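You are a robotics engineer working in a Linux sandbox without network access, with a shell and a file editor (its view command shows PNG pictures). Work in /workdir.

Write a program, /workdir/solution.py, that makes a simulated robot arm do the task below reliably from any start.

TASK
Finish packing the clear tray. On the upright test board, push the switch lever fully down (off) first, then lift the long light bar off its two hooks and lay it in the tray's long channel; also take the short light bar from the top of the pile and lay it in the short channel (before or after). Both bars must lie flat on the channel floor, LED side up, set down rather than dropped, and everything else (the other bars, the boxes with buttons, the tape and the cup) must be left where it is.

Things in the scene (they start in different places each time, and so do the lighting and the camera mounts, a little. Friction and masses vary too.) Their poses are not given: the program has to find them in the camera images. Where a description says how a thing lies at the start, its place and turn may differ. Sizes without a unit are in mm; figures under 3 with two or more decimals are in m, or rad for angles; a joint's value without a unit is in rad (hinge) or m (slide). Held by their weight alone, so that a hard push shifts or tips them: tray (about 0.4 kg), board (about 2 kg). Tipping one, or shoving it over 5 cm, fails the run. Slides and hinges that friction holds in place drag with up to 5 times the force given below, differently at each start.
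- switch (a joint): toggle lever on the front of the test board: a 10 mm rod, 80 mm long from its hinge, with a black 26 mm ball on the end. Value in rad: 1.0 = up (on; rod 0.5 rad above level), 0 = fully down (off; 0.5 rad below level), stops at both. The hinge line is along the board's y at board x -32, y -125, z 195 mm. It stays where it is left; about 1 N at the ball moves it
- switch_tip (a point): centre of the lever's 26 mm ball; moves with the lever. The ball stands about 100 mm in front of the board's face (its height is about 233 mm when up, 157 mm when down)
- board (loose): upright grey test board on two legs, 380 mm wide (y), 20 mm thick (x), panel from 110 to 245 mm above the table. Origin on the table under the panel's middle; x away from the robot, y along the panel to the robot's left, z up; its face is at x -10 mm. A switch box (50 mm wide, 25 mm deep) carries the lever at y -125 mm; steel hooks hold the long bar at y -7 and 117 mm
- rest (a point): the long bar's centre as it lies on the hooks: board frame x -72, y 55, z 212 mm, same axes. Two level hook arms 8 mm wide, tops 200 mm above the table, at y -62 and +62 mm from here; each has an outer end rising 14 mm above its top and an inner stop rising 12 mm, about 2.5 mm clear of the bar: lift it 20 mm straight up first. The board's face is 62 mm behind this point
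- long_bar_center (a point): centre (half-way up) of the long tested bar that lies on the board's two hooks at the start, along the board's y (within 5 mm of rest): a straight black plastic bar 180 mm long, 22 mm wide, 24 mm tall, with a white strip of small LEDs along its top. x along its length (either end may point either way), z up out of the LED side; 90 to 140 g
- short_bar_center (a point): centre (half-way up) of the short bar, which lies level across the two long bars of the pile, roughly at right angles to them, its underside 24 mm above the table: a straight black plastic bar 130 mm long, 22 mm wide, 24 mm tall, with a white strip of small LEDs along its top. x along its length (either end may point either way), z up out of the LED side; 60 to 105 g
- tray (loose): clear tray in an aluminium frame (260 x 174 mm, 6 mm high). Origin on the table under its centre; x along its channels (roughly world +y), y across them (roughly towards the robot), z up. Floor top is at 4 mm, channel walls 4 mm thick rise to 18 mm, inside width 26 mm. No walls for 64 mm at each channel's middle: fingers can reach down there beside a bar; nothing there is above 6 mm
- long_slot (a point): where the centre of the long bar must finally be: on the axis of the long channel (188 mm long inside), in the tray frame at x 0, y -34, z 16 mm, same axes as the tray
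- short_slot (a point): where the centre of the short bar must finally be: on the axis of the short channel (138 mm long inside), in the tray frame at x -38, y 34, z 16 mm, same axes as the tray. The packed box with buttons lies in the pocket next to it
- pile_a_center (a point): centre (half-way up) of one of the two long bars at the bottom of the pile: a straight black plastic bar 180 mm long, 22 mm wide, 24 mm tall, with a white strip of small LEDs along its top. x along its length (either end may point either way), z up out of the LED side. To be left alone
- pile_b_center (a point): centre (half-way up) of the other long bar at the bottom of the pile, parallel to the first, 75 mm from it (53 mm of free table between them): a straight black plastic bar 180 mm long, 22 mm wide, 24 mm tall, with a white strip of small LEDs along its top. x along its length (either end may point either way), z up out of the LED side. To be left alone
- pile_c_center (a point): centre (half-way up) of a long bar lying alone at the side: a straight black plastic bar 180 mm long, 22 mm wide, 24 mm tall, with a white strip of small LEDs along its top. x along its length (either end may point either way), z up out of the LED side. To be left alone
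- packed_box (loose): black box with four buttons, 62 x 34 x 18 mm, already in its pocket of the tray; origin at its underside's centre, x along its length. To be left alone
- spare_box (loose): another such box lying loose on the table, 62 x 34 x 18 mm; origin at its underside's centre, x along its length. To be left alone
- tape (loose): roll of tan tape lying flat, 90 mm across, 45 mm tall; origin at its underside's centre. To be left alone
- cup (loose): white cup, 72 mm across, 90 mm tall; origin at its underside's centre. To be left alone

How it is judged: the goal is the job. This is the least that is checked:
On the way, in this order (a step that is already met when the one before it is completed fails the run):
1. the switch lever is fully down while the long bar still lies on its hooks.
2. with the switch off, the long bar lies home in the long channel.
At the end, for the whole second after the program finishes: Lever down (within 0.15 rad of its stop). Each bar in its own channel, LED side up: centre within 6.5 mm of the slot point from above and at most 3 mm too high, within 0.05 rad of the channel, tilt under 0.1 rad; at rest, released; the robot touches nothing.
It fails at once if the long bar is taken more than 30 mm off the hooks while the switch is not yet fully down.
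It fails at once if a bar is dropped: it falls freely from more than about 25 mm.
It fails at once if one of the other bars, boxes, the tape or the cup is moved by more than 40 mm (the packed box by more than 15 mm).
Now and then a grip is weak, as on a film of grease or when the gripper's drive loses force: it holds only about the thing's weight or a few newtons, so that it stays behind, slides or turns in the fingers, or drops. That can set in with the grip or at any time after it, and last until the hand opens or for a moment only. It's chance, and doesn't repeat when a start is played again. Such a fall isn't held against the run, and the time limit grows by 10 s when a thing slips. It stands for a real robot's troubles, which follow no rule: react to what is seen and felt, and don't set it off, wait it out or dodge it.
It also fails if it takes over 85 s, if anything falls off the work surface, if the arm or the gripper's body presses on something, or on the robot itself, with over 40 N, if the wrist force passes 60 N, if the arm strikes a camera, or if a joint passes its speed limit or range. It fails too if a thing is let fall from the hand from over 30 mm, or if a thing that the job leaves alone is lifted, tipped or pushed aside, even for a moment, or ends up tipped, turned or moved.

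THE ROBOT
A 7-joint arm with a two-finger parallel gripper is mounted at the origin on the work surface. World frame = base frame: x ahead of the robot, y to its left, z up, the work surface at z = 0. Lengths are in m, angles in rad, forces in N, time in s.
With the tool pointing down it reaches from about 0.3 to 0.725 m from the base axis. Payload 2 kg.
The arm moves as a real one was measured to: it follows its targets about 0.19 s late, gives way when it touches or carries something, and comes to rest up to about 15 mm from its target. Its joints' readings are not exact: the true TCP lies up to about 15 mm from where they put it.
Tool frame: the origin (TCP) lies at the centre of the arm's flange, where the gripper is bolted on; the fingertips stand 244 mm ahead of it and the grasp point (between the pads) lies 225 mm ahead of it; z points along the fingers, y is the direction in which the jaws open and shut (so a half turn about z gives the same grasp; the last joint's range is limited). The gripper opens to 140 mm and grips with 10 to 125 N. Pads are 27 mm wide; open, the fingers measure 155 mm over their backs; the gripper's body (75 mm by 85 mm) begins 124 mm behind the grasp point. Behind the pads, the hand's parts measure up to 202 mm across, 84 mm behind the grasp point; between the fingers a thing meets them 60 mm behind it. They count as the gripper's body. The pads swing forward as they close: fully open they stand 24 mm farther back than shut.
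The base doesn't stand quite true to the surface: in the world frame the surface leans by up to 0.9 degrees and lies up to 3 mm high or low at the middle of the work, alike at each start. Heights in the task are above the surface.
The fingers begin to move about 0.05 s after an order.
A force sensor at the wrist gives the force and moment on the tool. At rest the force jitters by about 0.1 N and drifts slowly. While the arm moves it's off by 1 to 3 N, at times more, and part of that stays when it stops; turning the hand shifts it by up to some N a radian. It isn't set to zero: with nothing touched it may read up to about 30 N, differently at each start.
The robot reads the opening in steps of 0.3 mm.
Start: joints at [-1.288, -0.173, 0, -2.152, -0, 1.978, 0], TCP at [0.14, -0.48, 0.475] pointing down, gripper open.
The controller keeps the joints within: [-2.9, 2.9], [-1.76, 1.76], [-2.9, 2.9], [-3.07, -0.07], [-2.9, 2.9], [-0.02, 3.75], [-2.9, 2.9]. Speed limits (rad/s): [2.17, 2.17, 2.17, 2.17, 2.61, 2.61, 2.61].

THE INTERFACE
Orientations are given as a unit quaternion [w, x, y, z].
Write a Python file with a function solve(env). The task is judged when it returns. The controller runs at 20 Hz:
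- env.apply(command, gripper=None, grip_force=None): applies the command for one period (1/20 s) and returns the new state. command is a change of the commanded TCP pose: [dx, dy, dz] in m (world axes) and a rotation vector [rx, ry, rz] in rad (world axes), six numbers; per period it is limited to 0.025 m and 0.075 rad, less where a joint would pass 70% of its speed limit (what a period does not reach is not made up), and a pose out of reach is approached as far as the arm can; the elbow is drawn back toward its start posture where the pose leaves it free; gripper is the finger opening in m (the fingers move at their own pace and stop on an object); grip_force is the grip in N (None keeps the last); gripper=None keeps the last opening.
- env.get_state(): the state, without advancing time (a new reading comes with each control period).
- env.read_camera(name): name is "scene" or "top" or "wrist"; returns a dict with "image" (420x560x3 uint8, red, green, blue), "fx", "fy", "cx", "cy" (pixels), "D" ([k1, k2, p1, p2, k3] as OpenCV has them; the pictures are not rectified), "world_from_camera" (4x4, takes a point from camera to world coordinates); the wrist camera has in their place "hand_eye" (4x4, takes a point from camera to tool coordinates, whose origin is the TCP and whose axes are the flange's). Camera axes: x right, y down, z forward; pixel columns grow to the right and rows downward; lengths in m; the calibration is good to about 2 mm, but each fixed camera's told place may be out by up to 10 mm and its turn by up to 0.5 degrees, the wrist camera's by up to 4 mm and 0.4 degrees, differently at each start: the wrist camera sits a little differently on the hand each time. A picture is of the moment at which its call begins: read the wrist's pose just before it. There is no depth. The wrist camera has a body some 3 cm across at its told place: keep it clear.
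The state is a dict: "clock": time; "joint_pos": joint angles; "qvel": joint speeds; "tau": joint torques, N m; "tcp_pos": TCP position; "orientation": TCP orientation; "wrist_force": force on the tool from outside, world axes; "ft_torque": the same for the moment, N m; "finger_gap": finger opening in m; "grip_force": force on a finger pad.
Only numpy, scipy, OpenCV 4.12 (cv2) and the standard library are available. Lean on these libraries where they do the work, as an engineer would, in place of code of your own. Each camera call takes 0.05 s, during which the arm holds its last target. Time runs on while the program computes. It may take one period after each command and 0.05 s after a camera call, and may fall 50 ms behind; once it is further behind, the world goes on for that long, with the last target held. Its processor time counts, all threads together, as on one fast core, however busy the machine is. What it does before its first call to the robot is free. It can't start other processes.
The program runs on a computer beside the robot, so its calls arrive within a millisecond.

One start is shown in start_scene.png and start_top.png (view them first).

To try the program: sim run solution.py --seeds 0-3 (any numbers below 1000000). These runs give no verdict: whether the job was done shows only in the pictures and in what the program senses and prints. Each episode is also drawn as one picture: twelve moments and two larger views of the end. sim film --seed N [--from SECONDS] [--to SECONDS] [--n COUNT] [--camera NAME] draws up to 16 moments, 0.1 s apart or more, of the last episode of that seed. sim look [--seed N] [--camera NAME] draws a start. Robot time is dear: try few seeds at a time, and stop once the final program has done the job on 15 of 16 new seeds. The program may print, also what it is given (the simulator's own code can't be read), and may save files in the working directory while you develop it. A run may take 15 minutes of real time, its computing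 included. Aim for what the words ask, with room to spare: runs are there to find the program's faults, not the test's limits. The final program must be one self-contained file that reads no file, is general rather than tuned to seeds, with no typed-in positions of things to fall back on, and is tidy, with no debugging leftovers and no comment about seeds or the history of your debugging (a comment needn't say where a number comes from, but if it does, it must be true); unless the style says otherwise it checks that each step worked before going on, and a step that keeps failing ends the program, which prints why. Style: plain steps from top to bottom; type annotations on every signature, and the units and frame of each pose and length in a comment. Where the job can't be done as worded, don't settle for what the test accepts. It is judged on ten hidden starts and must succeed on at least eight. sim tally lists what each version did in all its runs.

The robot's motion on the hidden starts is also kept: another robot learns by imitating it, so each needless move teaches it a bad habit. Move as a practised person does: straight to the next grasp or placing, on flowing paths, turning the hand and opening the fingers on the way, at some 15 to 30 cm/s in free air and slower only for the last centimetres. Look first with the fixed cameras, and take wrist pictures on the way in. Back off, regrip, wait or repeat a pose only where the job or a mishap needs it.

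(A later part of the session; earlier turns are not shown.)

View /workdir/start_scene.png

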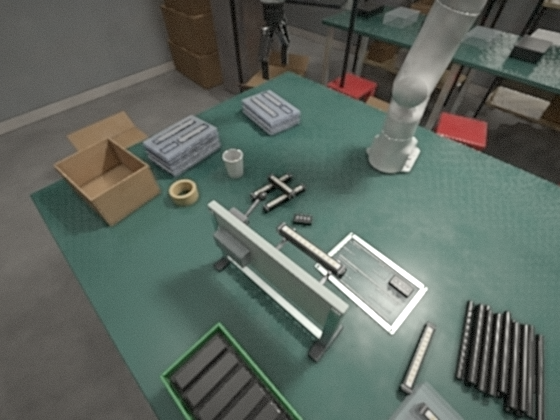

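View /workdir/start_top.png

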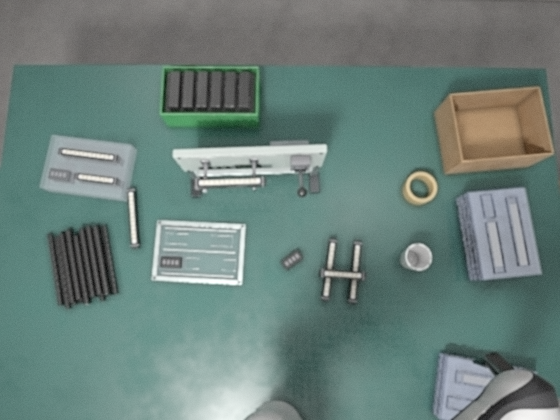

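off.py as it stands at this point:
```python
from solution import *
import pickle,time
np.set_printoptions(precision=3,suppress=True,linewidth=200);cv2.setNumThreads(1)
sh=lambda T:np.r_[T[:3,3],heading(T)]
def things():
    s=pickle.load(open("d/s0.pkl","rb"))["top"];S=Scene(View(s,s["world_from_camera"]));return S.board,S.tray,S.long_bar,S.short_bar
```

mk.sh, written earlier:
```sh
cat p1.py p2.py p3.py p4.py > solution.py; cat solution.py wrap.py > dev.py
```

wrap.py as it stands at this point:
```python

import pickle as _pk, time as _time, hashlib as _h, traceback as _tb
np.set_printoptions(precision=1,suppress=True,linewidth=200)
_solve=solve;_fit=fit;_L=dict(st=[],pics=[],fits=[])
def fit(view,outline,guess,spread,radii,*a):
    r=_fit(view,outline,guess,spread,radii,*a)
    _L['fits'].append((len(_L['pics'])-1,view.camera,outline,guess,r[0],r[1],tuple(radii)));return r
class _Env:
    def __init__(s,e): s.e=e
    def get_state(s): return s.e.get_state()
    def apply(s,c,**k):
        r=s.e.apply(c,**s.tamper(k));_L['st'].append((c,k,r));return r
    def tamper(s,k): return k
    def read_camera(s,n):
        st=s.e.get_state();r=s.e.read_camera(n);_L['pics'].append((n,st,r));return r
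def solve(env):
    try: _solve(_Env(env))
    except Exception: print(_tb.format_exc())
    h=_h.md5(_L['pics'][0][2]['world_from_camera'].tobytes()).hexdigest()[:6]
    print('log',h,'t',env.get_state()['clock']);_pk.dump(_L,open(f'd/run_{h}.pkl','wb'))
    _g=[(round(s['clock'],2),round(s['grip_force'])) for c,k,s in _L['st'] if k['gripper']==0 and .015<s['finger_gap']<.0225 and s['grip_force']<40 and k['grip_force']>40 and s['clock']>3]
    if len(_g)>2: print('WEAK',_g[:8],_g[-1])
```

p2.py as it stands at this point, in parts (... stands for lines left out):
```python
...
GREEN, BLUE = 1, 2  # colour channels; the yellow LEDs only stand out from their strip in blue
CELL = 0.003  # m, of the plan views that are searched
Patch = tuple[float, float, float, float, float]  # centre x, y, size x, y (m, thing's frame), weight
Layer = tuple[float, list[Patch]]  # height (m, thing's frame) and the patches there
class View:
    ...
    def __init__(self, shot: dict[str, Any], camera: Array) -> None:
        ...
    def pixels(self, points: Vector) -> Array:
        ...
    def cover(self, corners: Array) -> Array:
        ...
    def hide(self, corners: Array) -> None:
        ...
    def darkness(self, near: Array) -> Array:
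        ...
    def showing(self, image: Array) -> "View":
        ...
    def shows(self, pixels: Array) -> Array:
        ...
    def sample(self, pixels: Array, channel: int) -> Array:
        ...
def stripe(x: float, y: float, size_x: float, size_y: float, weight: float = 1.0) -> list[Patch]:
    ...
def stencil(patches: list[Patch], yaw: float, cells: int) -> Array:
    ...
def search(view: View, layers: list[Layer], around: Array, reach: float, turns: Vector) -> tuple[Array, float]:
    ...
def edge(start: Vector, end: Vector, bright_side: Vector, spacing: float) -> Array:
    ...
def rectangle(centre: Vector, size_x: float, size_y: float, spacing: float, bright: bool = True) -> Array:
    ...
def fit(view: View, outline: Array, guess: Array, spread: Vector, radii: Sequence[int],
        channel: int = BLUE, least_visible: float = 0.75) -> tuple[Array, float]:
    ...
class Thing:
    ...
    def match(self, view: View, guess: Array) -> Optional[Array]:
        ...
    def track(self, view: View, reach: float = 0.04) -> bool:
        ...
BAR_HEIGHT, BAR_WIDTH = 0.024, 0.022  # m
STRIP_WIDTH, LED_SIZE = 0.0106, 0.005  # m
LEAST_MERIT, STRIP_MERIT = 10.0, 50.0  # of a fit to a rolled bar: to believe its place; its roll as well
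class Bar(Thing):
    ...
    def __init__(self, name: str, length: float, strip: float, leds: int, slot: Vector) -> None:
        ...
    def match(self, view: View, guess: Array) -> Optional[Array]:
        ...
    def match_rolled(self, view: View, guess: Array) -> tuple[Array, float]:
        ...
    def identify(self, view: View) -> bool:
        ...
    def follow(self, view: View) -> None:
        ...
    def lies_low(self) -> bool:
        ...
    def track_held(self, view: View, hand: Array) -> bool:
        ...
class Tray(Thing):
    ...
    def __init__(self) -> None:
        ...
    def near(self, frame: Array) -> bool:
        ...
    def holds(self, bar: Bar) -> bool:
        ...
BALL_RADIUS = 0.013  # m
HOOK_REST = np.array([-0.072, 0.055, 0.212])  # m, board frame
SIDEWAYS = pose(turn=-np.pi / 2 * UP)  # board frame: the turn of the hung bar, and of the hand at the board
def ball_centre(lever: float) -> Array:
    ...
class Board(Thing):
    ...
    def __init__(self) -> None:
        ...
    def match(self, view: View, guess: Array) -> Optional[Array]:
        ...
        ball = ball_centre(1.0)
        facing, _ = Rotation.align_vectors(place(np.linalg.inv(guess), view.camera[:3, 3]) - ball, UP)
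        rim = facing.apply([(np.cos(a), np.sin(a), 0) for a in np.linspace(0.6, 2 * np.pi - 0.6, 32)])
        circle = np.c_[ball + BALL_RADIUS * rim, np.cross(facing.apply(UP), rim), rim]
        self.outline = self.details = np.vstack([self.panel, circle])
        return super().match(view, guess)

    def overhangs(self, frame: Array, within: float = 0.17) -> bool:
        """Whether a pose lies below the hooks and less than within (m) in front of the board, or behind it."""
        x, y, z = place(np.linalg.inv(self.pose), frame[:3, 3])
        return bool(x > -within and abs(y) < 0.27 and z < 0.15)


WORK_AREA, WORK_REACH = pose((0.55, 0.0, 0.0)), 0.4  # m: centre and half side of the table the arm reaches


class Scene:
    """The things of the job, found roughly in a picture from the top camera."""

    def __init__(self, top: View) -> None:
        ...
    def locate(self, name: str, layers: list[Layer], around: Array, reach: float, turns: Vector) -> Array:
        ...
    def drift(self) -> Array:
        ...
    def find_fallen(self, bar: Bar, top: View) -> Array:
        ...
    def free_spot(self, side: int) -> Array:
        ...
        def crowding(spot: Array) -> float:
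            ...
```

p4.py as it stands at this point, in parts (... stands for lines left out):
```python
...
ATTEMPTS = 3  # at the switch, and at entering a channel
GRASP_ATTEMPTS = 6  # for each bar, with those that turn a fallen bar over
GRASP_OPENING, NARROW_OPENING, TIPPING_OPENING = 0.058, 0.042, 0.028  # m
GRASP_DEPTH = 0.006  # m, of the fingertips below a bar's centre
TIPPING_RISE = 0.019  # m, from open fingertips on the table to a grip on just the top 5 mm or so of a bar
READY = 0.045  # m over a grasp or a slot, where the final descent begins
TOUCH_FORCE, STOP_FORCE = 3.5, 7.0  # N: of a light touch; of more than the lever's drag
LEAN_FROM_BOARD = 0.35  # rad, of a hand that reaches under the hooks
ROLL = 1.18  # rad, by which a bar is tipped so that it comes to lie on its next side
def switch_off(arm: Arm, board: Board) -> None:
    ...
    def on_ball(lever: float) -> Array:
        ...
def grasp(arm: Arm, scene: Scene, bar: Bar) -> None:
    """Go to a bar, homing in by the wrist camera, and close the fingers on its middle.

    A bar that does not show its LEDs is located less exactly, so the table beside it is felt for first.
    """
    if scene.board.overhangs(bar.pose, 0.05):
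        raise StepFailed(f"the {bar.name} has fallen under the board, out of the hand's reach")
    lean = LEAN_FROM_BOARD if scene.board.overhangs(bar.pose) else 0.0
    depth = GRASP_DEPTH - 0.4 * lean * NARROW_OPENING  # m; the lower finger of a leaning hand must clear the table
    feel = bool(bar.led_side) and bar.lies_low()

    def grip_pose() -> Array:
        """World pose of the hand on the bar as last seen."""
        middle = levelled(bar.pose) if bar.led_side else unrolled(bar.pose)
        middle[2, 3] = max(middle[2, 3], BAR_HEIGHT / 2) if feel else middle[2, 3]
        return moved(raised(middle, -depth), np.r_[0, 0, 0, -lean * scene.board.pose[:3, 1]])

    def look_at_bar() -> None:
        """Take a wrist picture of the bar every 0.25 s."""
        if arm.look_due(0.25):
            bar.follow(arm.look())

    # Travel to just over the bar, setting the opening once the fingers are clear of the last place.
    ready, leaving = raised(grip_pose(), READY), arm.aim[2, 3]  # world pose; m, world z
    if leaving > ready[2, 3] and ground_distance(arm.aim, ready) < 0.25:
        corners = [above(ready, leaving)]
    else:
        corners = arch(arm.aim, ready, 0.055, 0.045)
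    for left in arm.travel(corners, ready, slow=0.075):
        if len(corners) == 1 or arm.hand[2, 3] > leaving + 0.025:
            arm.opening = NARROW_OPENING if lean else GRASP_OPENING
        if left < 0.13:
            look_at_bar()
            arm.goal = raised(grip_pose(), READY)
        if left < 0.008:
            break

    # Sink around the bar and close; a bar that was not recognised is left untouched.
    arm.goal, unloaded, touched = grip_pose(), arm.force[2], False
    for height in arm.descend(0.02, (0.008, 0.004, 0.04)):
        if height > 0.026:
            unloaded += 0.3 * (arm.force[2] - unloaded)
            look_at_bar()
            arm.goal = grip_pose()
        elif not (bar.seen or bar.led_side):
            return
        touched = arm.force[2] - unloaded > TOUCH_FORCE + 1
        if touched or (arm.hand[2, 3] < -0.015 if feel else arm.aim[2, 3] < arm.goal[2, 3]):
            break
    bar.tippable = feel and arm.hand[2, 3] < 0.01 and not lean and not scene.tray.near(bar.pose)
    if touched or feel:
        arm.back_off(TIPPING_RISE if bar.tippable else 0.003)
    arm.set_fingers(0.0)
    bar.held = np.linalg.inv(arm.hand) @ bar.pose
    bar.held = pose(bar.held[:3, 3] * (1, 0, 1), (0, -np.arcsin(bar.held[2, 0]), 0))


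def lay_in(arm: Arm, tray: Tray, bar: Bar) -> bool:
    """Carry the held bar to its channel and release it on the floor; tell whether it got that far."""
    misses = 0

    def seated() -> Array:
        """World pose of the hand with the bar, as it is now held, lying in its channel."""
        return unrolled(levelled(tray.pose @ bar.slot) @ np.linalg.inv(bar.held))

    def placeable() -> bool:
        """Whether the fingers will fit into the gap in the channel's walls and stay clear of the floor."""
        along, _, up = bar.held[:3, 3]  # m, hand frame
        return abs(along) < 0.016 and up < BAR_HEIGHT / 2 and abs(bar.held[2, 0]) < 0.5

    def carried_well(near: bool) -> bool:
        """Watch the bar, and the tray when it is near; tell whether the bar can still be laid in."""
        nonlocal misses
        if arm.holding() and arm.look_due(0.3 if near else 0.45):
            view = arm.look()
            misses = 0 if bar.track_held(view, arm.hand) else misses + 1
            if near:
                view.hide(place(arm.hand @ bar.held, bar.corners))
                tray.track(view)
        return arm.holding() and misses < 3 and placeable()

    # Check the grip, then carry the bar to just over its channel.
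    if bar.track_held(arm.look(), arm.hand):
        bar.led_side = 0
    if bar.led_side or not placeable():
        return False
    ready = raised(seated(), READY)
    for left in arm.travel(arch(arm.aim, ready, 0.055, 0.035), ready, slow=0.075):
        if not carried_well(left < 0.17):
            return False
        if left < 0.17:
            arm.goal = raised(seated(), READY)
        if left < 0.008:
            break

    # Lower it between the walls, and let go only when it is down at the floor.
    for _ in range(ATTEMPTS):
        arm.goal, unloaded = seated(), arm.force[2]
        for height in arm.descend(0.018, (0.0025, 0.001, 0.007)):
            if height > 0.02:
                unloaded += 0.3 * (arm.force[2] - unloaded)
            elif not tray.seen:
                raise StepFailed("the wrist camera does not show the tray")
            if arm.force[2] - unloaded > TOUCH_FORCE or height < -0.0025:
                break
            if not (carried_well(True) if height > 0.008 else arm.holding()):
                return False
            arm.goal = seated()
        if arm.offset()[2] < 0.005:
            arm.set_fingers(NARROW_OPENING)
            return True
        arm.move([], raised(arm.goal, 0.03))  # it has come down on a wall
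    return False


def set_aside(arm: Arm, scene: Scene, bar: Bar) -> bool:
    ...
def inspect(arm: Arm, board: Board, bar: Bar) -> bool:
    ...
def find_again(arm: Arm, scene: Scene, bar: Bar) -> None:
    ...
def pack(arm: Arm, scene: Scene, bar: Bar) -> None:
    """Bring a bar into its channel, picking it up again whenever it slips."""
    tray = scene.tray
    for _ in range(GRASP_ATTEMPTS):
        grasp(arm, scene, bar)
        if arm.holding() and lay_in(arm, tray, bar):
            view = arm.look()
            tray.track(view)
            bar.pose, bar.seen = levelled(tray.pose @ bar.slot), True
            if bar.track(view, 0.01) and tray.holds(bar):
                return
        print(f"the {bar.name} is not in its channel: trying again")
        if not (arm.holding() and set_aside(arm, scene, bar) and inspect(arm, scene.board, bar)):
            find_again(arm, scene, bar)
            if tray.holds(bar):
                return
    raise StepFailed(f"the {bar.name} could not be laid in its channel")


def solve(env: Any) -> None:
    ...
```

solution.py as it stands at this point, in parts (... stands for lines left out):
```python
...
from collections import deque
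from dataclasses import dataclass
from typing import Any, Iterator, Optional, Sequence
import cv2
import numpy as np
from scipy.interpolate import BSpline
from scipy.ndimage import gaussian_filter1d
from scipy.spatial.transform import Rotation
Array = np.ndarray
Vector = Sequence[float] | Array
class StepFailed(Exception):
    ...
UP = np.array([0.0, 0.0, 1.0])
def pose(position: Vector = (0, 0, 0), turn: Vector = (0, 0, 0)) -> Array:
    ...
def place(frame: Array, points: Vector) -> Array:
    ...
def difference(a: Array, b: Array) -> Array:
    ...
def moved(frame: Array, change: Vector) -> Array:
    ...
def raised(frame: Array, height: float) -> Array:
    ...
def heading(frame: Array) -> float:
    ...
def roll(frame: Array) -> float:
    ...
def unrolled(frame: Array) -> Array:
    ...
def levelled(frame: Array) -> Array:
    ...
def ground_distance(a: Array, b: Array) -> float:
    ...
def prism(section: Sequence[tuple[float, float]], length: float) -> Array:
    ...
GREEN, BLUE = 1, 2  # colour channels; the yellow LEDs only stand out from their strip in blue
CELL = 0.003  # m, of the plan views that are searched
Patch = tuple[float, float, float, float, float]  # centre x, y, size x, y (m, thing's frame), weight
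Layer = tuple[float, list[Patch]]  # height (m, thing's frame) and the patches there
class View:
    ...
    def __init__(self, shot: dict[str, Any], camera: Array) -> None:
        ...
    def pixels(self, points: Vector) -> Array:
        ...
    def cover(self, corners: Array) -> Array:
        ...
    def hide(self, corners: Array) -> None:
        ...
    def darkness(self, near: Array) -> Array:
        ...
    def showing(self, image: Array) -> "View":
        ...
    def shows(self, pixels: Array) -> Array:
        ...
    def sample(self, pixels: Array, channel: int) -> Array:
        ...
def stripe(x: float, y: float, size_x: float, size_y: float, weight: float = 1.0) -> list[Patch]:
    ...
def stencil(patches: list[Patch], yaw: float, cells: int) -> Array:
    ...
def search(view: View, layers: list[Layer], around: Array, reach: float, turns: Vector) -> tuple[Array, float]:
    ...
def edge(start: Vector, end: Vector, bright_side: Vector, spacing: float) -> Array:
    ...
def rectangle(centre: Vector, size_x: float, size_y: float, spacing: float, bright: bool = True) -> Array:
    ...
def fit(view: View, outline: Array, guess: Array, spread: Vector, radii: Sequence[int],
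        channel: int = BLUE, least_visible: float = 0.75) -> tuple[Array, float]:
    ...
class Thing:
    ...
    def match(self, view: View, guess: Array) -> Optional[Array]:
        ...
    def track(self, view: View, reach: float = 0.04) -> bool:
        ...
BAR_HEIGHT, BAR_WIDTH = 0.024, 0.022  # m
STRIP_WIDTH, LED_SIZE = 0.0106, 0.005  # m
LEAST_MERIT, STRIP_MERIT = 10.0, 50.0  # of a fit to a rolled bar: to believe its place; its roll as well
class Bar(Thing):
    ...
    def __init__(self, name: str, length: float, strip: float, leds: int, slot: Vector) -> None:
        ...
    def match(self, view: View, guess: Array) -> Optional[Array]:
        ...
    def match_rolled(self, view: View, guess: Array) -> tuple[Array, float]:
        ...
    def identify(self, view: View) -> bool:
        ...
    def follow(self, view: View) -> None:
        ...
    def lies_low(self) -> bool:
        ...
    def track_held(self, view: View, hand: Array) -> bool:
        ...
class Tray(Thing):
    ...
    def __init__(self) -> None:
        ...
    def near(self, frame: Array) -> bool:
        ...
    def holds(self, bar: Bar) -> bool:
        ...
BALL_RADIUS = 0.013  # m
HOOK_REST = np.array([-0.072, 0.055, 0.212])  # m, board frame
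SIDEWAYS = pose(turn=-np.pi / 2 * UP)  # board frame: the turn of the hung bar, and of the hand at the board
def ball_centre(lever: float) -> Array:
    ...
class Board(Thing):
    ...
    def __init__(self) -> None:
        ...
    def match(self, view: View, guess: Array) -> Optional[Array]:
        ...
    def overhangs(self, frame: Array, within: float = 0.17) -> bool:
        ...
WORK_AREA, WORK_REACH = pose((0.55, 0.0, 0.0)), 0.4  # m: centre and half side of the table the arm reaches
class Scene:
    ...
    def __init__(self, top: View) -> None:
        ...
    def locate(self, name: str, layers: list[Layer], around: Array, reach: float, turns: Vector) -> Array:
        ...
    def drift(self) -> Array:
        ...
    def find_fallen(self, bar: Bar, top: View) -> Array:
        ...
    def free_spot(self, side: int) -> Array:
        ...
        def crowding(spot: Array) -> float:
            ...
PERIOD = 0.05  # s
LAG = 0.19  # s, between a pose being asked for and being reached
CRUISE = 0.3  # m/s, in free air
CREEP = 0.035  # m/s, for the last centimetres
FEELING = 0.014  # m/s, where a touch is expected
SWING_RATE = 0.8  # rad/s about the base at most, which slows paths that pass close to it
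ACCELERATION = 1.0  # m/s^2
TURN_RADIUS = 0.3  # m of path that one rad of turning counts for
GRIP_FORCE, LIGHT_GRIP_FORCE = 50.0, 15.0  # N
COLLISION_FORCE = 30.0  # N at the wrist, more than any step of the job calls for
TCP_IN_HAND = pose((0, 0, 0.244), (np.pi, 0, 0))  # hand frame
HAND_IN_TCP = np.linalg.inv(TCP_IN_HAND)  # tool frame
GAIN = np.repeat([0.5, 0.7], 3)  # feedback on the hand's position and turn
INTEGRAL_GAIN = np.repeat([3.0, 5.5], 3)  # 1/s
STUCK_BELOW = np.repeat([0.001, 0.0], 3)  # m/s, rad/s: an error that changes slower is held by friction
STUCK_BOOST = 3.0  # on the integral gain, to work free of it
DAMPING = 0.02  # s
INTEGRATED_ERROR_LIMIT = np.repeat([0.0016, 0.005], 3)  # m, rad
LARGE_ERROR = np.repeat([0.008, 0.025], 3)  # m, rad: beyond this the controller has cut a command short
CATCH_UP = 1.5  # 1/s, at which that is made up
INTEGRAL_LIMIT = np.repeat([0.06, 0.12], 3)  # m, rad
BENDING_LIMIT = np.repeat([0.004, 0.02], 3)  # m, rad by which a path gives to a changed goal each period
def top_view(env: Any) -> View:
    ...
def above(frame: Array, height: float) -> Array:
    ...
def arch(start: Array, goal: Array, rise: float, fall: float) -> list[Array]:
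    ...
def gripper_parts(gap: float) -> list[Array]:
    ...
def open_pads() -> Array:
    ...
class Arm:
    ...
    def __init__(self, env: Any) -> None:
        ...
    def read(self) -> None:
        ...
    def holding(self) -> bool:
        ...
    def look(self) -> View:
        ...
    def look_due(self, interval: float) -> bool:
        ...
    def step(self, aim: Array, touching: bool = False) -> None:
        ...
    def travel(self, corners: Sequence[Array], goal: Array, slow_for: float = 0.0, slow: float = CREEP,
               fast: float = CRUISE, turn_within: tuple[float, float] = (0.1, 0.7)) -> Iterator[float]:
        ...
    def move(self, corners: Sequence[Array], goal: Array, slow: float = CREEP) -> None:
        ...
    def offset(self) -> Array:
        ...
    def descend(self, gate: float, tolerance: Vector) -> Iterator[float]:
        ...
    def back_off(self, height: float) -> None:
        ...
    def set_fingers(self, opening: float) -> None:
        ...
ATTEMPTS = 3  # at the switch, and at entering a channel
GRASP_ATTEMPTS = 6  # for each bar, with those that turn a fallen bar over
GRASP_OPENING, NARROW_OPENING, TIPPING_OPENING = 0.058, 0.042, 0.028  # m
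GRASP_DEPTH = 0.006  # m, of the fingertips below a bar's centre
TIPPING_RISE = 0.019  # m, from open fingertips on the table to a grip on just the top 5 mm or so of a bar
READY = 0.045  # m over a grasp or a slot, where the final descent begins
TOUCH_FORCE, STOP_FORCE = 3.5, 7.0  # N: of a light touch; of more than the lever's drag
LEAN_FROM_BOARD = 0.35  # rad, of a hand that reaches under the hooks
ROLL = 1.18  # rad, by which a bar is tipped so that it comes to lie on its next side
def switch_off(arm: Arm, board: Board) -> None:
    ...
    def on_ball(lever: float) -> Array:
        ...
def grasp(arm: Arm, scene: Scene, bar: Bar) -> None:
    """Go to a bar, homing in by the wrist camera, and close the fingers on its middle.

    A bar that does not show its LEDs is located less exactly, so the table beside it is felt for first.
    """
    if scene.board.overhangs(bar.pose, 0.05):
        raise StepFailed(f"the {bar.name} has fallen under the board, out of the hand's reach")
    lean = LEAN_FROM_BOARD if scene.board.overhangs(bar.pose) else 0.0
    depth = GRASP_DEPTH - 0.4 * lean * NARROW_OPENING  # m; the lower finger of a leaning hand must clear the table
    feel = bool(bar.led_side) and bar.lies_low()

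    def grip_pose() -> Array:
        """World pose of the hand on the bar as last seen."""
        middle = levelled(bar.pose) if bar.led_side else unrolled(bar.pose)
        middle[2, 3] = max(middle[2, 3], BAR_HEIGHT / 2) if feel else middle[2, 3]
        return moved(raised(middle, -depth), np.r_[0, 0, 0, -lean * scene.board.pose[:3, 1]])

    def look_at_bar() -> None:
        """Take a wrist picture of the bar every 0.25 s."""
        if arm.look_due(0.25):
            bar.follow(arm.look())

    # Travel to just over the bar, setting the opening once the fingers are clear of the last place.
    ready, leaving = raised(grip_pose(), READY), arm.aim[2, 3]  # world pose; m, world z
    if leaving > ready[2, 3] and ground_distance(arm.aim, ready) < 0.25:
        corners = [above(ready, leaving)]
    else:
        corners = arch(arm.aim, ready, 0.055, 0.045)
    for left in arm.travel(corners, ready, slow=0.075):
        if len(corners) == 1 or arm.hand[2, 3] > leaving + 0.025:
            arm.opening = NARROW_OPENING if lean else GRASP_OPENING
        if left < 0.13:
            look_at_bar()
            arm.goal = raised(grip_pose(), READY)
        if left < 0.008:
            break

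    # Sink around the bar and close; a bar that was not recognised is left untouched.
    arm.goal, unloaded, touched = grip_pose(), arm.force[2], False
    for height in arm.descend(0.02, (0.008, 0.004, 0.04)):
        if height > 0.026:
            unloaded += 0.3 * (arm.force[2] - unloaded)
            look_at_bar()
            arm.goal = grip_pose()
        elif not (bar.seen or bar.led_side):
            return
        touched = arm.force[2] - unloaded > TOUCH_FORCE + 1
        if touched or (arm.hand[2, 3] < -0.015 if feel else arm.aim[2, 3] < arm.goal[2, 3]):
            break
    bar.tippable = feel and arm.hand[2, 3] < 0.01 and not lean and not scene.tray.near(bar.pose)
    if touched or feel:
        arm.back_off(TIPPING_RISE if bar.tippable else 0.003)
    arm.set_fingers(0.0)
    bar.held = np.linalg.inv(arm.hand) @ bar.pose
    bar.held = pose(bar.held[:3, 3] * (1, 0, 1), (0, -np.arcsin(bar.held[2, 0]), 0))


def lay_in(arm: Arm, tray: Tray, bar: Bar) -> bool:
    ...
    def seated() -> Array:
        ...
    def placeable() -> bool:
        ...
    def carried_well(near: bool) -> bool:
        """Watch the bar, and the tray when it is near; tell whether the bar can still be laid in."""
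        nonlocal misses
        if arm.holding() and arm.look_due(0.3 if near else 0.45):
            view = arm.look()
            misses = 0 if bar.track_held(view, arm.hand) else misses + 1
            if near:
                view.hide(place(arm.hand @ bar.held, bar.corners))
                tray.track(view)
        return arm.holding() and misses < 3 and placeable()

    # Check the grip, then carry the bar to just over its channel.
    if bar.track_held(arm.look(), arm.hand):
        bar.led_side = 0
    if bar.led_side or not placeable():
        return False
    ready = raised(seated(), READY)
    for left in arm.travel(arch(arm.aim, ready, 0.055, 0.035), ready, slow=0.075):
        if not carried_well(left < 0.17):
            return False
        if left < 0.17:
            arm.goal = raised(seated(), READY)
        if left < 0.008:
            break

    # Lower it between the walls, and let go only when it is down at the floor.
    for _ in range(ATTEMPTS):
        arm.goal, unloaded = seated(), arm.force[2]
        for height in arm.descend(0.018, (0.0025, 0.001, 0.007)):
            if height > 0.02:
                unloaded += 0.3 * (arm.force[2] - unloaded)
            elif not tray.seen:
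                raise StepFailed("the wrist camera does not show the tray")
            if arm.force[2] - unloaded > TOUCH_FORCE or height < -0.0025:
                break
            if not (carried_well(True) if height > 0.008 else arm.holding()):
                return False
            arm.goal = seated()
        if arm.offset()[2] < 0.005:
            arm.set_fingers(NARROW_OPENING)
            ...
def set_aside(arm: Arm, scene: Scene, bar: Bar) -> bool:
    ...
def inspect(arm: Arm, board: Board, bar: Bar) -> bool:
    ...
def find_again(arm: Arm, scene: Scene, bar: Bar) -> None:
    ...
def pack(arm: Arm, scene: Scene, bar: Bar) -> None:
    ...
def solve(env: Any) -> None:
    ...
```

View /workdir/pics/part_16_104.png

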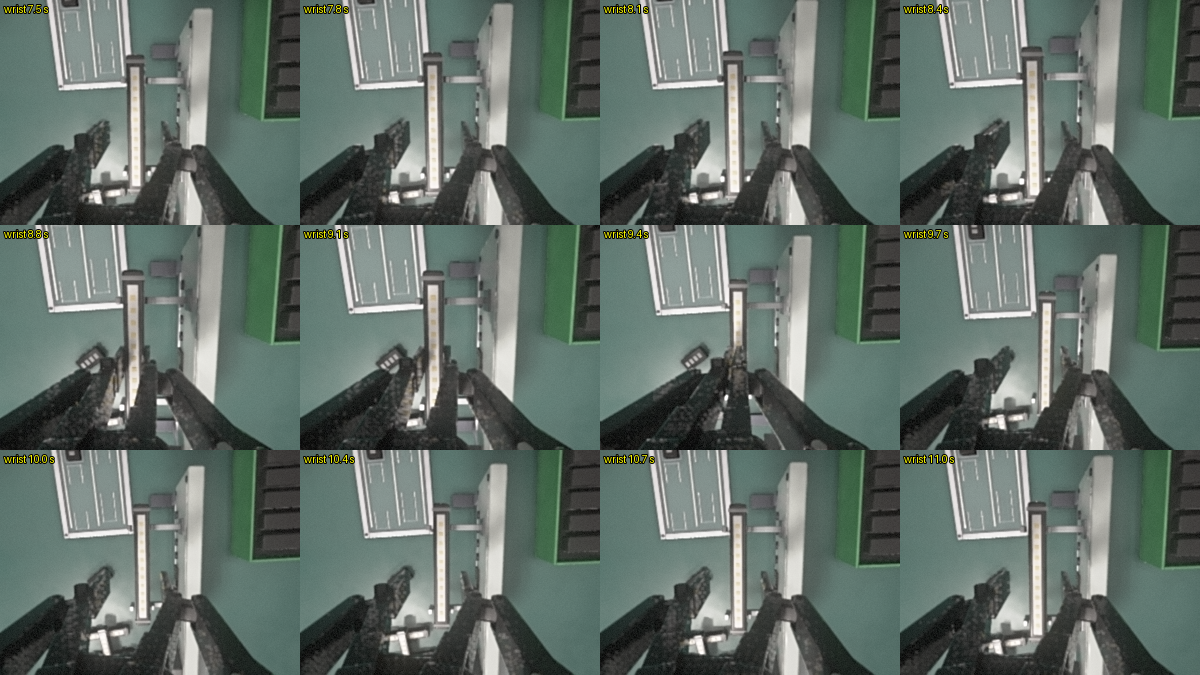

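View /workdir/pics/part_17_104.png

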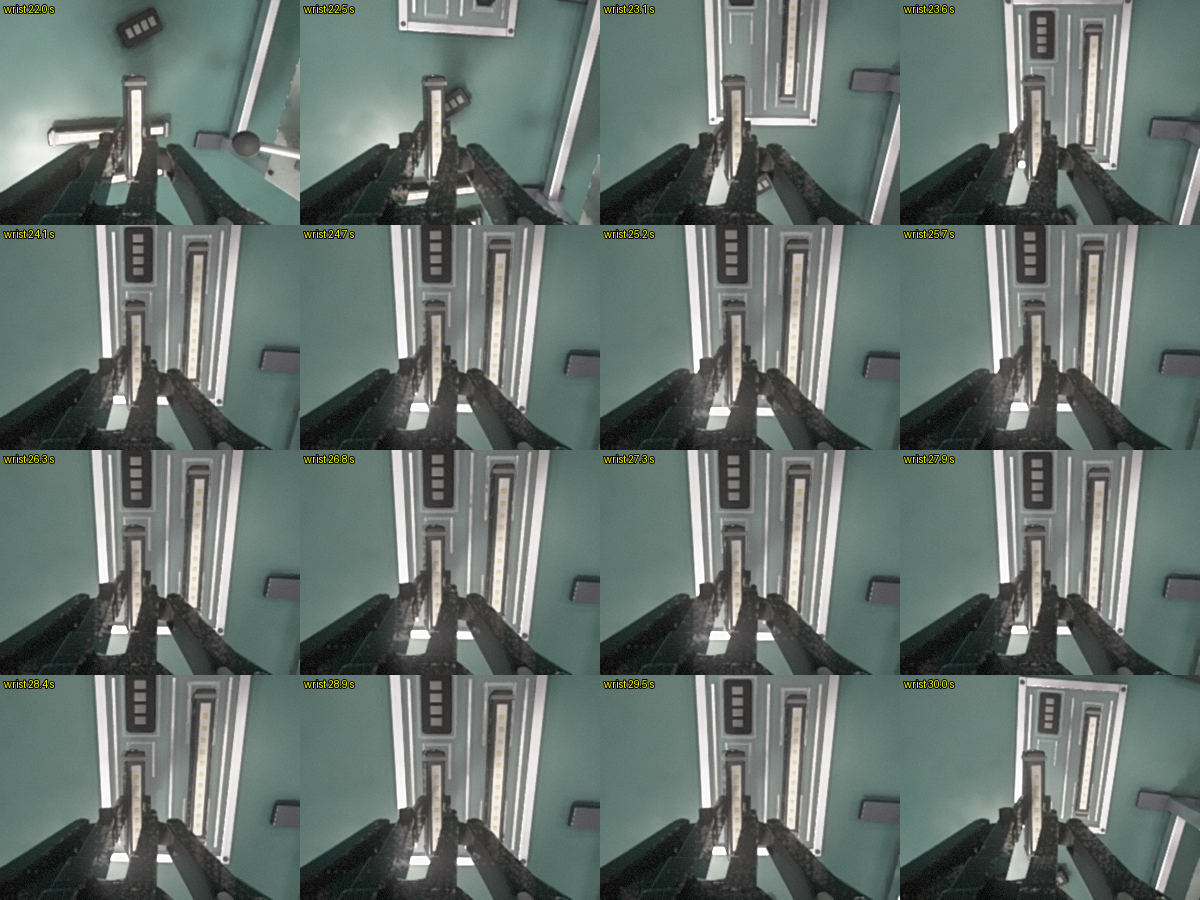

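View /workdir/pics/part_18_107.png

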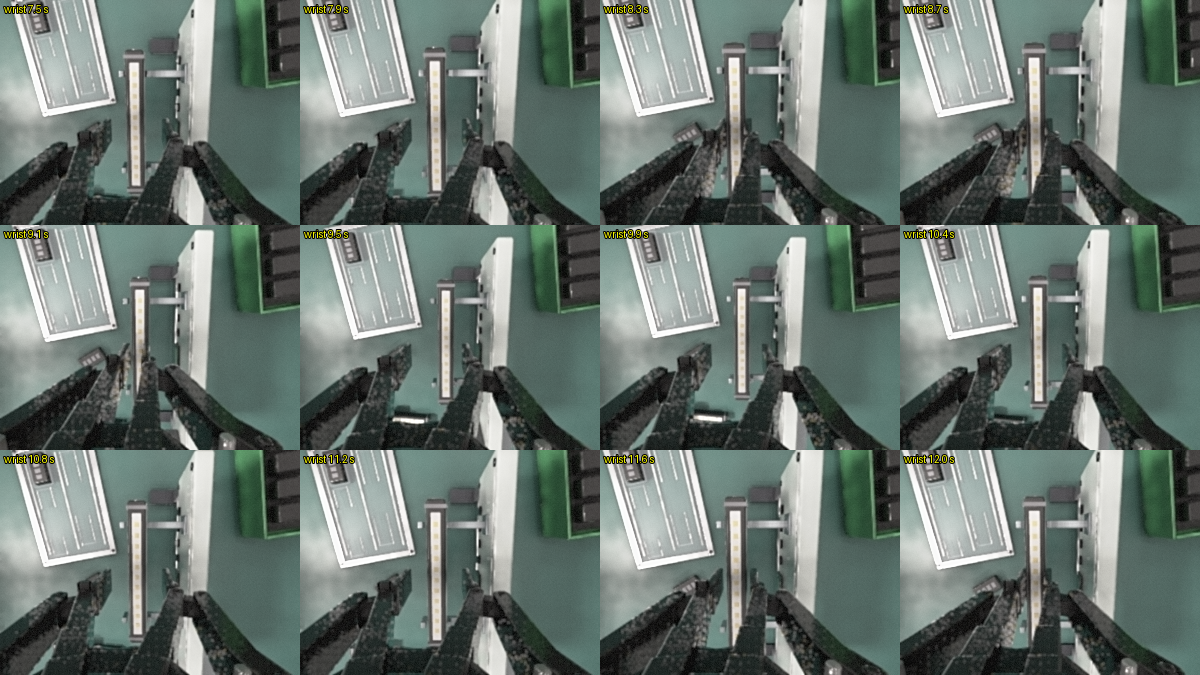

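```bash
cd /workdir && sed -i "s/;_pk.dump(_L,open(f'd\/run_{h}.pkl','wb'))/\n    for n,s,c in _L['pics'][85:]: c['image']=c['image'][:1,:1].copy()\n    _pk.dump(_L,open(f'd\/run_{h}.pkl','wb'))/" wrap.py && cat >> wrap.py <<'E'
E
cat > mkd.py <<'E'
s=open('dev.py').read()
s=s.replace("        if arm.offset()[2] < 0.005:\n","        print('down',arm.clock,arm.force-arm.first_force,arm.force[2]-unloaded,arm.offset()*1e3,bar.held[:3,3]*1e3,bar.held[2,0],tray.pose[:3,3]*1e3)\n        if arm.offset()[2] < 0.005:\n")
s=s.replace("    arm.set_fingers(0.0)\n","    arm.set_fingers(0.0);print('grasp',arm.clock,lean,touched,arm.offset()*1e3,place(np.linalg.inv(scene.board.pose),bar.pose[:3,3])*1e3)\n")
open('dev.py','w').write(s)
E
echo 'python3 mkd.py' >> mk.sh; sh mk.sh; sim run dev.py --seeds 104; cat an.py
```

```text
seed 104: ran (43.88 s, 0.23 s of it while the program computed)
  peaks (forces smoothed over 0.04 s; joint_speed as a share of its limit): {'wrist_N': 15.58, 'joint_speed': 0.49}
  printed:
    grasp 8.975 0.0 False [ 3.2 -0.3  1.1 -2.7] [-66.3  58.  201.5]
    down 13.225 [-0.5 -1.1  2.5] 3.819096172981574 [ 0.7  0.2 -0.9 -4.9] [-3.3 -0.4  5.2] -0.009683765059823164 [537.7 254.4   0. ]
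    grasp 17.825 0.35 False [0.5 1.7 2.2 0.6] [-172.  -196.3   28.4]
    down 21.725 [ 1.3 -1.1  4. ] 4.644514697694836 [-0.2  0.5  9.5 -0.2] [ 1.   2.1 -4.4] -0.04345939692148111 [537.9 255.1   0.9]
    down 23.625 [ 1.5 -0.3  4. ] 4.71674688194463 [ 1.3 -2.2 10.6 -0.4] [ 1.   2.1 -4.4] -0.043637371071375684 [537.7 255.    1. ]
    down 25.375 [ 0.2 -0.1  4.1] 4.734176848011916 [ 0.6 -0.3  9.8 -1. ] [ 1.   2.  -4.6] -0.043675781629649954 [537.7 255.    1.1]
    the short bar is not in its channel: trying again
    grasp 36.525 0.0 False [ 1.1  0.3  0.2 -1.1] [-378.2  -44.5    1.3]
    down 41.575 [-1.6 -1.6  5.3] 6.0619257739834325 [ 0.   0.7  0.6 -0.3] [ 0.5 -0.2  3.7] 0.00012672018256634112 [537.6 255.    0.6]
    done: the switch is off and both bars lie in their channels
    log 4c0653 t 42.575
seed 104 drawn, picture: /workdir/pics/film_49_104.png
1 run
import sys
from off import *
np.set_printoptions(precision=1,suppress=True,linewidth=200)
L=pickle.load(open(f'd/run_{sys.argv[1]}.pkl','rb'));t0,t1=map(float,sys.argv[2:4]);every=int(sys.argv[4]) if len(sys.argv)>4 else 1
H=lambda s:pose(s['tcp_pos'],Rotation.from_quat(s['orientation'],scalar_first=True).as_rotvec())@HAND_IN_TCP
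six=lambda T:np.r_[T[:3,3],Rotation.from_matrix(T[:3,:3]).as_euler('xyz')]*1e3
if every:
  for c,k,s in L['st'][::every]:
    if t0<=s['clock']<=t1: print(round(s['clock'],2),six(H(s)),s['wrist_force'],round(s['finger_gap']*1e3,1),round(s['grip_force']))
ims=[]
for i,(n,s,c) in enumerate(L['pics']):
    if t0<=s['clock']<=t1:
        im=np.ascontiguousarray(c['image'][...,::-1]);cv2.putText(im,f"{s['clock']:.2f}",(5,20),0,.7,(0,255,255),2)
        for j,cam,o,g,T,q,r in L['fits']:
            if j==i and r[-1]==2:
                print(round(s['clock'],2),len(o),round(q,2),six(T),'in hand',six(np.linalg.inv(H(s))@T))
                for p in View(c,cam).pixels(place(T,o[:,:3])):
                    if abs(p).max()<1e4: cv2.circle(im,tuple(p.round().astype(int).tolist()),0,(0,0,255),-1)
        ims.append(im)
if len(ims)>9: ims=[ims[int(k)] for k in np.linspace(0,len(ims)-1,9)]
if not ims: sys.exit()
ims+=[ims[0]*0]*(-len(ims)%3)
cv2.imwrite('pics/m.png',np.vstack([np.hstack(ims[i:i+3]) for i in range(0,len(ims),3)]))
```

```bash
cd /workdir && mkdir -p lk && for s in $(seq 200 279); do f=$(sim look --seed $s --camera top | sed 's/picture: //'); mv $f lk/$s.png; done; cat > dist.py <<'E'
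from off import *
import glob
np.set_printoptions(precision=0,suppress=True,linewidth=200)
cams=[]
for f in glob.glob('d/run_*.pkl'):
    try: L=pickle.load(open(f,'rb'))
    except Exception: continue
    c=L['pics'][0][2];cams.append(c)
    if f.endswith('4c0653.pkl'):
        H=lambda s:pose(s['tcp_pos'],Rotation.from_quat(s['orientation'],scalar_first=True).as_rotvec())@HAND_IN_TCP
        print('cam in hand',(TCP_IN_HAND@L['pics'][1][2]['hand_eye'])[:3,3]*1e3)
P=np.array([c['world_from_camera'][:3,3] for c in cams]);print(P.mean(0)*1e3,P.std(0)*1e3,[c['fx'] for c in cams][:4])
T=pose(P.mean(0),Rotation.from_matrix([c['world_from_camera'][:3,:3] for c in cams]).mean().as_rotvec())
R=[]
for f in sorted(glob.glob('lk/*.png')):
    c=dict(cams[0],image=cv2.imread(f)[...,::-1].copy())
    try: S=Scene(View(c,T))
    except StepFailed as e: print(f,e);continue
    B=np.linalg.inv(S.board.pose);b=B@S.short_bar.pose;t=B@S.tray.pose@S.long_bar.slot
    R.append(np.r_[int(f[3:6]),b[:2,3]*1e3,(heading(b)+np.pi/2)*1e3,t[:2,3]*1e3,(heading(t)+np.pi/2)*1e3,heading(S.board.pose)*1e3,(heading(S.tray.pose)-np.pi/2)*1e3,(heading(S.short_bar.pose)+np.pi/2)*1e3])
R=np.array(R);print(R[np.argsort(-R[:,1])][:16]);print(R[np.argsort(-R[:,4])][:6]);print(R.min(0),R.max(0))
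E
python3 dist.py
```

```text
cam in hand [-66.  16. 223.]
[ 349.  -13. 1288.] [13.  9. 11.] [440.8680763889057, 440.8680763889057, 440.8680763889057, 440.8680763889057]
[[ 211. -144. -257.  170. -157.  157. -105.   25.  -80.  195.]
 [ 262. -153. -287. -285. -220.  129. -105.  -10. -115. -295.]
 [ 268. -163. -215.  250. -184.  200.  210.  -80.  130.  170.]
 [ 250. -166. -164. -145. -214.  181.  105.  -10.   95. -155.]
 [ 261. -173. -203.  230. -178.  245.  105.  -80.   25.  150.]
 [ 232. -175. -308.  325. -219.  161.   35.  -45.  -10.  280.]
 [ 251. -178. -289.  560. -193.  261.  280. -115.  165.  445.]
 [ 233. -189. -204. -420. -254.  251.  175.  -45.  130. -465.]
 [ 225. -191. -135.   30. -236.  292.  245. -220.   25. -190.]
 [ 273. -194. -305.  -10. -244.  158.   70. -150.  -80. -160.]
 [ 214. -197. -211. -165. -196.  197. -210.   25. -185. -140.]
 [ 230. -198. -205. -335. -229.  180. -140.  200.   60. -135.]
 [ 205. -201. -171.  580. -187.  240.  175. -115.   60.  465.]
 [ 222. -209. -225. -200. -157.  236. -280.   60. -220. -140.]
 [ 220. -215. -304.  260. -184.  147.  -70.   25.  -45.  285.]
 [ 238. -215. -223. -205. -179.  249.  -70.  -45. -115. -250.]]
[[ 209. -319. -104.  -75. -146.  226. -315.   60. -255.  -15.]
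 [ 246. -286. -211. -230. -150.  244. -210.   60. -150. -170.]
 [ 226. -225. -277. -440. -151.  214.  105.   95.  200. -345.]
 [ 222. -209. -225. -200. -157.  236. -280.   60. -220. -140.]
 [ 211. -144. -257.  170. -157.  157. -105.   25.  -80.  195.]
 [ 265. -284.  -73.  160. -162.  300.  175.   60.  235.  220.]]
[ 200. -336. -394. -605. -307.   86. -315. -220. -255. -510.] [ 279. -144.  -49.  595. -146.  348.  315.  375.  340.  620.]
```

```bash
cd /workdir && python3 - <<'E'
s=open('p2.py').read()
a=s.index("    def overhangs(");b=s.index("WORK_AREA, WORK_REACH =")
s=s[:a]+'''    def overhangs(self, frame: Array) -> bool:
        """Whether the panel, a hook or the lever is in the way of an upright hand at a pose."""
        x, y, z = place(np.linalg.inv(self.pose), frame[:3, 3])  # m, board frame
        in_line = (abs(y - np.array([-0.125, -0.007, 0.117])) < 0.03).any()  # with the lever or a hook
        return bool(x > (-0.17 if in_line else -0.115) and abs(y) < 0.27 and z < 0.15)

    def covers(self, frame: Array) -> bool:
        """Whether a pose is so far under or behind the board that not even a leaning hand gets there."""
        return self.overhangs(frame) and place(np.linalg.inv(self.pose), frame[:3, 3])[0] > -0.05

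    def skirt(self, corners: list[Array]) -> list[Array]:
        """The four corners (m) of an arch, with two more that bow it out if it runs low and close by the hooks."""
        clear = -0.2  # m, board x
        between = place(np.linalg.inv(self.pose), np.linspace(corners[1], corners[2], 5)[[1, 3]])  # m, board frame
        if between[0, 2] > 0.24 or between[:, 0].max() < clear:
            return corners
        between[:, 0] = between[:, 0].clip(max=clear)
        return [*corners[:2], *place(self.pose, between), *corners[2:]]


'''+s[b:]
open('p2.py','w').write(s)
s=open('p4.py').read()
def rep(a,b):
    global s
    assert a in s,a
    s=s.replace(a,b)
rep("scene.board.overhangs(bar.pose, 0.05)","scene.board.covers(bar.pose)")
rep("corners = arch(arm.aim, ready, 0.055, 0.045)","corners = scene.board.skirt(arch(arm.aim, ready, 0.055, 0.045))")
rep("def lay_in(arm: Arm, tray: Tray, bar: Bar)","def lay_in(arm: Arm, scene: Scene, bar: Bar)")
rep("    misses = 0\n\n","    tray, misses = scene.tray, 0\n\n")
rep("lay_in(arm, tray, bar)","lay_in(arm, scene, bar)")
rep("arm.travel(arch(arm.aim, ready, 0.055, 0.035), ready","arm.travel(scene.board.skirt(arch(arm.aim, ready, 0.055, 0.035)), ready")
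rep('''"""Whether the fingers will fit into the gap in the channel's walls and stay clear of the floor."""''','''"""Whether the bar is held square, with the fingers fitting the gap in the walls and clearing the floor."""''')
rep("        return abs(along) < 0.016 and up < BAR_HEIGHT / 2 and abs(bar.held[2, 0]) < 0.5","        square = arm.gap < BAR_WIDTH + 0.002 and abs(bar.held[2, 0]) < 0.5\n        return square and abs(along) < 0.016 and up < BAR_HEIGHT / 2")
open('p4.py','w').write(s)
E
sh mk.sh; python3 an.py 4c0653 17.7 22 20 | head -5
cat > clr.py <<'E'
exec(open('dist.py').read().split('R=[]')[0])
from scipy.spatial import cKDTree
def handpts(gap):
    j=gap/2+.034;P=[]
    prof=np.array([(gap/2+.008,0),(gap/2+.012,.06),(j,.085),(.067,.175),(.043,.19),(.05,.244),(.06,.3)])
    for a,b in zip(prof,prof[1:]):
        for y,z in np.linspace(a,b,12):
            for x in (-.015,0,.015): P+=[(x,y,z),(x,-y,z)]
    P+=[np.array([-.066,.016,.223])+.02*np.array(d) for d in np.vstack([np.eye(3),-np.eye(3)])]
    return np.array(P)
hooks=np.array([(x,y,z) for y in(-.007,.117) for x in np.linspace(-.09,-.01,15) for z in (.194,.212)])
class A(Arm):
    def __init__(s,aim): s.aim=aim;s.tr=[]
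    def step(s,aim,touching=False): s.aim=aim;s.tr.append(aim)
def clear(B,tr,gap):
    P=np.vstack([place(np.linalg.inv(B)@T,handpts(gap)) for T in tr])
    return min(np.linalg.norm(P-ball_centre(0),axis=1).min()-.013,cKDTree(hooks).query(P)[0].min()-.004)*1e3
R=[]
for f in sorted(glob.glob('lk/*.png')):
    S=Scene(View(dict(cams[0],image=cv2.imread(f)[...,::-1].copy()),T));B=S.board.pose
    l,s,g=[raised(x,-.006) for x in (S.tray.pose@S.long_bar.slot,S.tray.pose@S.short_bar.slot,S.short_bar.pose)]
    r=[int(f[3:6])]
    for sk in (lambda c:c,S.board.skirt):
        a=A(l);c=sk(arch(l,raised(g,READY),.055,.045));a.move(c,raised(g,READY),.075);r+=[clear(B,a.tr,.058),len(a.tr)]
        a=A(g);a.move(sk(arch(g,raised(s,READY),.055,.035)),raised(s,READY),.075);r+=[clear(B,a.tr,.022)]
    r+=[clear(B,[raised(g,h) for h in np.linspace(0,.045,10)],.058),clear(B,[raised(l,h) for h in np.linspace(0,.2,30)],.042),len(c),S.board.overhangs(S.short_bar.pose)]
    R.append(r)
R=np.array(R);print(R[np.argsort(R[:,[1,3,7,8]].min(1))][:16]);print((R[:,9]>4).mean())
E
python3 clr.py
```

```text
18.07 [  537.   -172.9    41.7   350.2   -60.4 -1451. ] [  2.  -10.5  15.3] 20.9 47
19.18 [  504.5   -35.9    95.3   181.9   -45.9 -1493.1] [  2. -10.  11.] 20.9 46
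20.38 [  500.4   215.     91.7    -1.8   -42.  -1549.7] [ 3.3 -9.3 10.8] 20.9 46
21.57 [  502.2   217.2    35.8    -5.    -43.7 -1551.9] [  2.5 -10.3  10.8] 20.9 46
17.82 130 0.96 [  540.4  -174.4    38.    349.5   -57.5 -1451.8] in hand [ 1.7  1.8 -5.2 -0.2  3.7 -2.7]
cam in hand [-66.  16. 223.]
[ 349.  -13. 1288.] [13.  9. 11.] [440.8680763889057, 440.8680763889057, 440.8680763889057, 440.8680763889057]
[[211.  -8.  51.  16.   8.  52.  38.  94.  14.   6.   0.]
 [256.   5.  49.  82.   6.  49.  82. 155.   5.   6.   0.]
 [226.   6.  58.  62.  24.  58.  62. 132.  84.   6.   0.]
 [268.  12.  50.  24.  34.  50.  34.  46.  82.   6.   0.]
 [222.  12.  53.  54.  33.  53.  54.  93.  83.   6.   0.]
 [243.  12.  52.  87.  12.  52.  87. 180.  12.   4.   0.]
 [225.  15.  51.  21.  15.  51.  21.  12. 189.   4.   0.]
 [250.  14.  46.  15.  19.  46.  19.  20.  75.   6.   0.]
 [261.  16.  52.  28.  34.  52.  34.  37. 118.   6.   0.]
 [278.  18.  57.  86.  18.  56.  86. 220.  18.   6.   0.]
 [262.  21.  51.  46.  41.  51.  54. 115.  59.   6.   0.]
 [227.  24.  51.  85.  26.  51.  85. 139.  42.   6.   0.]
 [251.  25.  60.  40.  40.  59.  44. 108. 148.   6.   0.]
 [246.  26.  54.  86.  36.  54.  86. 133.  95.   6.   0.]
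 [220.  27.  54.  73.  27.  53.  73. 144.  26.   6.   0.]
 [244.  28.  54.  76.  40.  54.  76.  94. 123.   6.   0.]]
0.325
```

```bash
cd /workdir && sim run dev.py --seeds 104; sim run dev.py --seeds 211; sim run dev.py --seeds 256
```

```text
seed 104: ran (24.94 s, 0.24 s of it while the program computed)
  peaks (forces smoothed over 0.04 s; joint_speed as a share of its limit): {'wrist_N': 10.68, 'joint_speed': 0.37}
  printed:
    grasp 8.6917 0.0 False [ 3.6  0.3  0.6 -2.6] [-69.1  60.1 208.3]
    down 13.0417 [-1.2 -1.4  2.1] 3.501418836003637 [ 0.5  0.6 -0.9 -2.3] [-3.9 -0.5  5.6] -0.011041868091476616 [537.7 254.5  -0.1]
    grasp 17.6417 0.0 False [ 0.1  1.2  0.8 -0.4] [-174.4 -196.5   32.4]
    down 22.6417 [-2.2 -2.   6.8] 7.6834176564153225 [ 0.9 -1.   0.7  1.6] [-0.5 -0.2  5.1] 0.0013509900680979837 [537.3 255.    0.7]
    done: the switch is off and both bars lie in their channels
    log 4c0653 t 23.6417
seed 104 drawn, picture: /workdir/pics/film_50_104.png
1 run
seed 211: ran (24.87 s, 0.22 s of it while the program computed)
  peaks (forces smoothed over 0.04 s; joint_speed as a share of its limit): {'wrist_N': 11.06, 'joint_speed': 0.36}
  printed:
    grasp 8.6667 0.0 False [ 2.7 -0.8  1.4 -2.5] [-68.9  58.2 206.3]
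    down 13.1167 [-1.9 -1.1  3.8] 5.168109233054598 [ 0.4  0.3 -0.4 -1.1] [-2.9 -0.5  5. ] -0.0072453379482199124 [500.2 188.5  -1.1]
    grasp 17.7667 0.0 False [0.6 1.6 0.7 0.1] [-143.5 -256.4   31.5]
    down 22.6167 [-0.7 -0.9  1.9] 2.6709288634534865 [-0.2  0.3 -3.   0.3] [-1.1 -0.3  5.7] 0.0029515463627714333 [500.  188.4  -0.5]
    done: the switch is off and both bars lie in their channels
    log c45420 t 23.5667
    WEAK [(17.97, 20), (18.02, 17), (18.07, 17), (18.12, 16), (18.17, 16), (18.22, 16), (18.32, 16), (18.37, 16)] (22.62, 17)
seed 211 drawn, picture: /workdir/pics/film_51_211.png
1 run
seed 256: ran (24.52 s, 0.22 s of it while the program computed)
  peaks (forces smoothed over 0.04 s; joint_speed as a share of its limit): {'wrist_N': 12.02, 'joint_speed': 0.43}
  printed:
    grasp 8.7667 0.0 False [ 2.4  0.   1.7 -4.5] [-70.8  57.8 211.7]
    down 13.2667 [-2.  -1.2  4.5] 5.366229707511926 [1.2 0.2 1.2 0.6] [-2.9 -0.1  5.5] -0.008945621425209138 [519.5 186.5  -2. ]
    grasp 17.7667 0.0 False [-1.6  1.6  0.6 -1.1] [-253.  -279.8   36.2]
    down 22.2667 [-0.7  0.3  1.7] 2.1157523187411877 [-0.2  0.2 -2.9  0.3] [1.3 0.  5.3] 0.004994949917524281 [519.1 186.1   0.4]
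    done: the switch is off and both bars lie in their channels
    log f4ea8f t 23.2167
    WEAK [(17.97, 15), (18.02, 13), (18.07, 12), (18.12, 12), (18.17, 12), (18.22, 12), (18.32, 12), (18.37, 12)] (22.27, 13)
seed 256 drawn, picture: /workdir/pics/film_52_256.png
1 run
```

```bash
cd /workdir && awk 'length>120{print FILENAME":"NR": "length}' solution.py; md5sum solution.py; sim run solution.py --seeds 300-303 && sim run solution.py --seeds 304-307
```

```text
6301b9165b4701c32fdeb7e3e241924c  solution.py
seed 300: ran (12.19 s, 0.24 s of it while the program computed)
  peaks (forces smoothed over 0.04 s; joint_speed as a share of its limit): {'wrist_N': 21.85, 'joint_speed': 0.43}
  printed:
    stopped: the lever's lower stop was not felt
seed 301: ran (25.13 s, 0.23 s of it while the program computed)
  peaks (forces smoothed over 0.04 s; joint_speed as a share of its limit): {'wrist_N': 11.1, 'joint_speed': 0.4}
  printed:
    done: the switch is off and both bars lie in their channels
seed 302: ran (24.04 s, 0.24 s of it while the program computed)
  peaks (forces smoothed over 0.04 s; joint_speed as a share of its limit): {'wrist_N': 12.02, 'joint_speed': 0.39}
  printed:
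    done: the switch is off and both bars lie in their channels
seed 303: ran (26.14 s, 0.24 s of it while the program computed)
  peaks (forces smoothed over 0.04 s; joint_speed as a share of its limit): {'wrist_N': 9.72, 'joint_speed': 0.56}
  printed:
    done: the switch is off and both bars lie in their channels
seed 300 drawn, picture: /workdir/pics/film_56_300.png
seed 301 drawn, picture: /workdir/pics/film_56_301.png
seed 302 drawn, picture: /workdir/pics/film_56_302.png
seed 303 drawn, picture: /workdir/pics/film_56_303.png
4 run
seed 304: ran (26.84 s, 0.24 s of it while the program computed)
  peaks (forces smoothed over 0.04 s; joint_speed as a share of its limit): {'wrist_N': 11.74, 'joint_speed': 0.56}
  printed:
    done: the switch is off and both bars lie in their channels
seed 305: ran (25.14 s, 0.24 s of it while the program computed)
  peaks (forces smoothed over 0.04 s; joint_speed as a share of its limit): {'wrist_N': 11.87, 'joint_speed': 0.55}
  printed:
    the short bar is not in its channel: trying again
    done: the switch is off and both bars lie in their channels
seed 306: ran (23.7 s, 0.25 s of it while the program computed)
  peaks (forces smoothed over 0.04 s; joint_speed as a share of its limit): {'wrist_N': 11.42, 'joint_speed': 0.39}
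  printed:
    done: the switch is off and both bars lie in their channels
seed 307: ran (24.99 s, 0.24 s of it while the program computed)
  peaks (forces smoothed over 0.04 s; joint_speed as a share of its limit): {'wrist_N': 11.51, 'joint_speed': 0.44}
  printed:
    done: the switch is off and both bars lie in their channels
seed 304 drawn, picture: /workdir/pics/film_60_304.png
seed 305 drawn, picture: /workdir/pics/film_60_305.png
seed 306 drawn, picture: /workdir/pics/film_60_306.png
seed 307 drawn, picture: /workdir/pics/film_60_307.png
4 run
```

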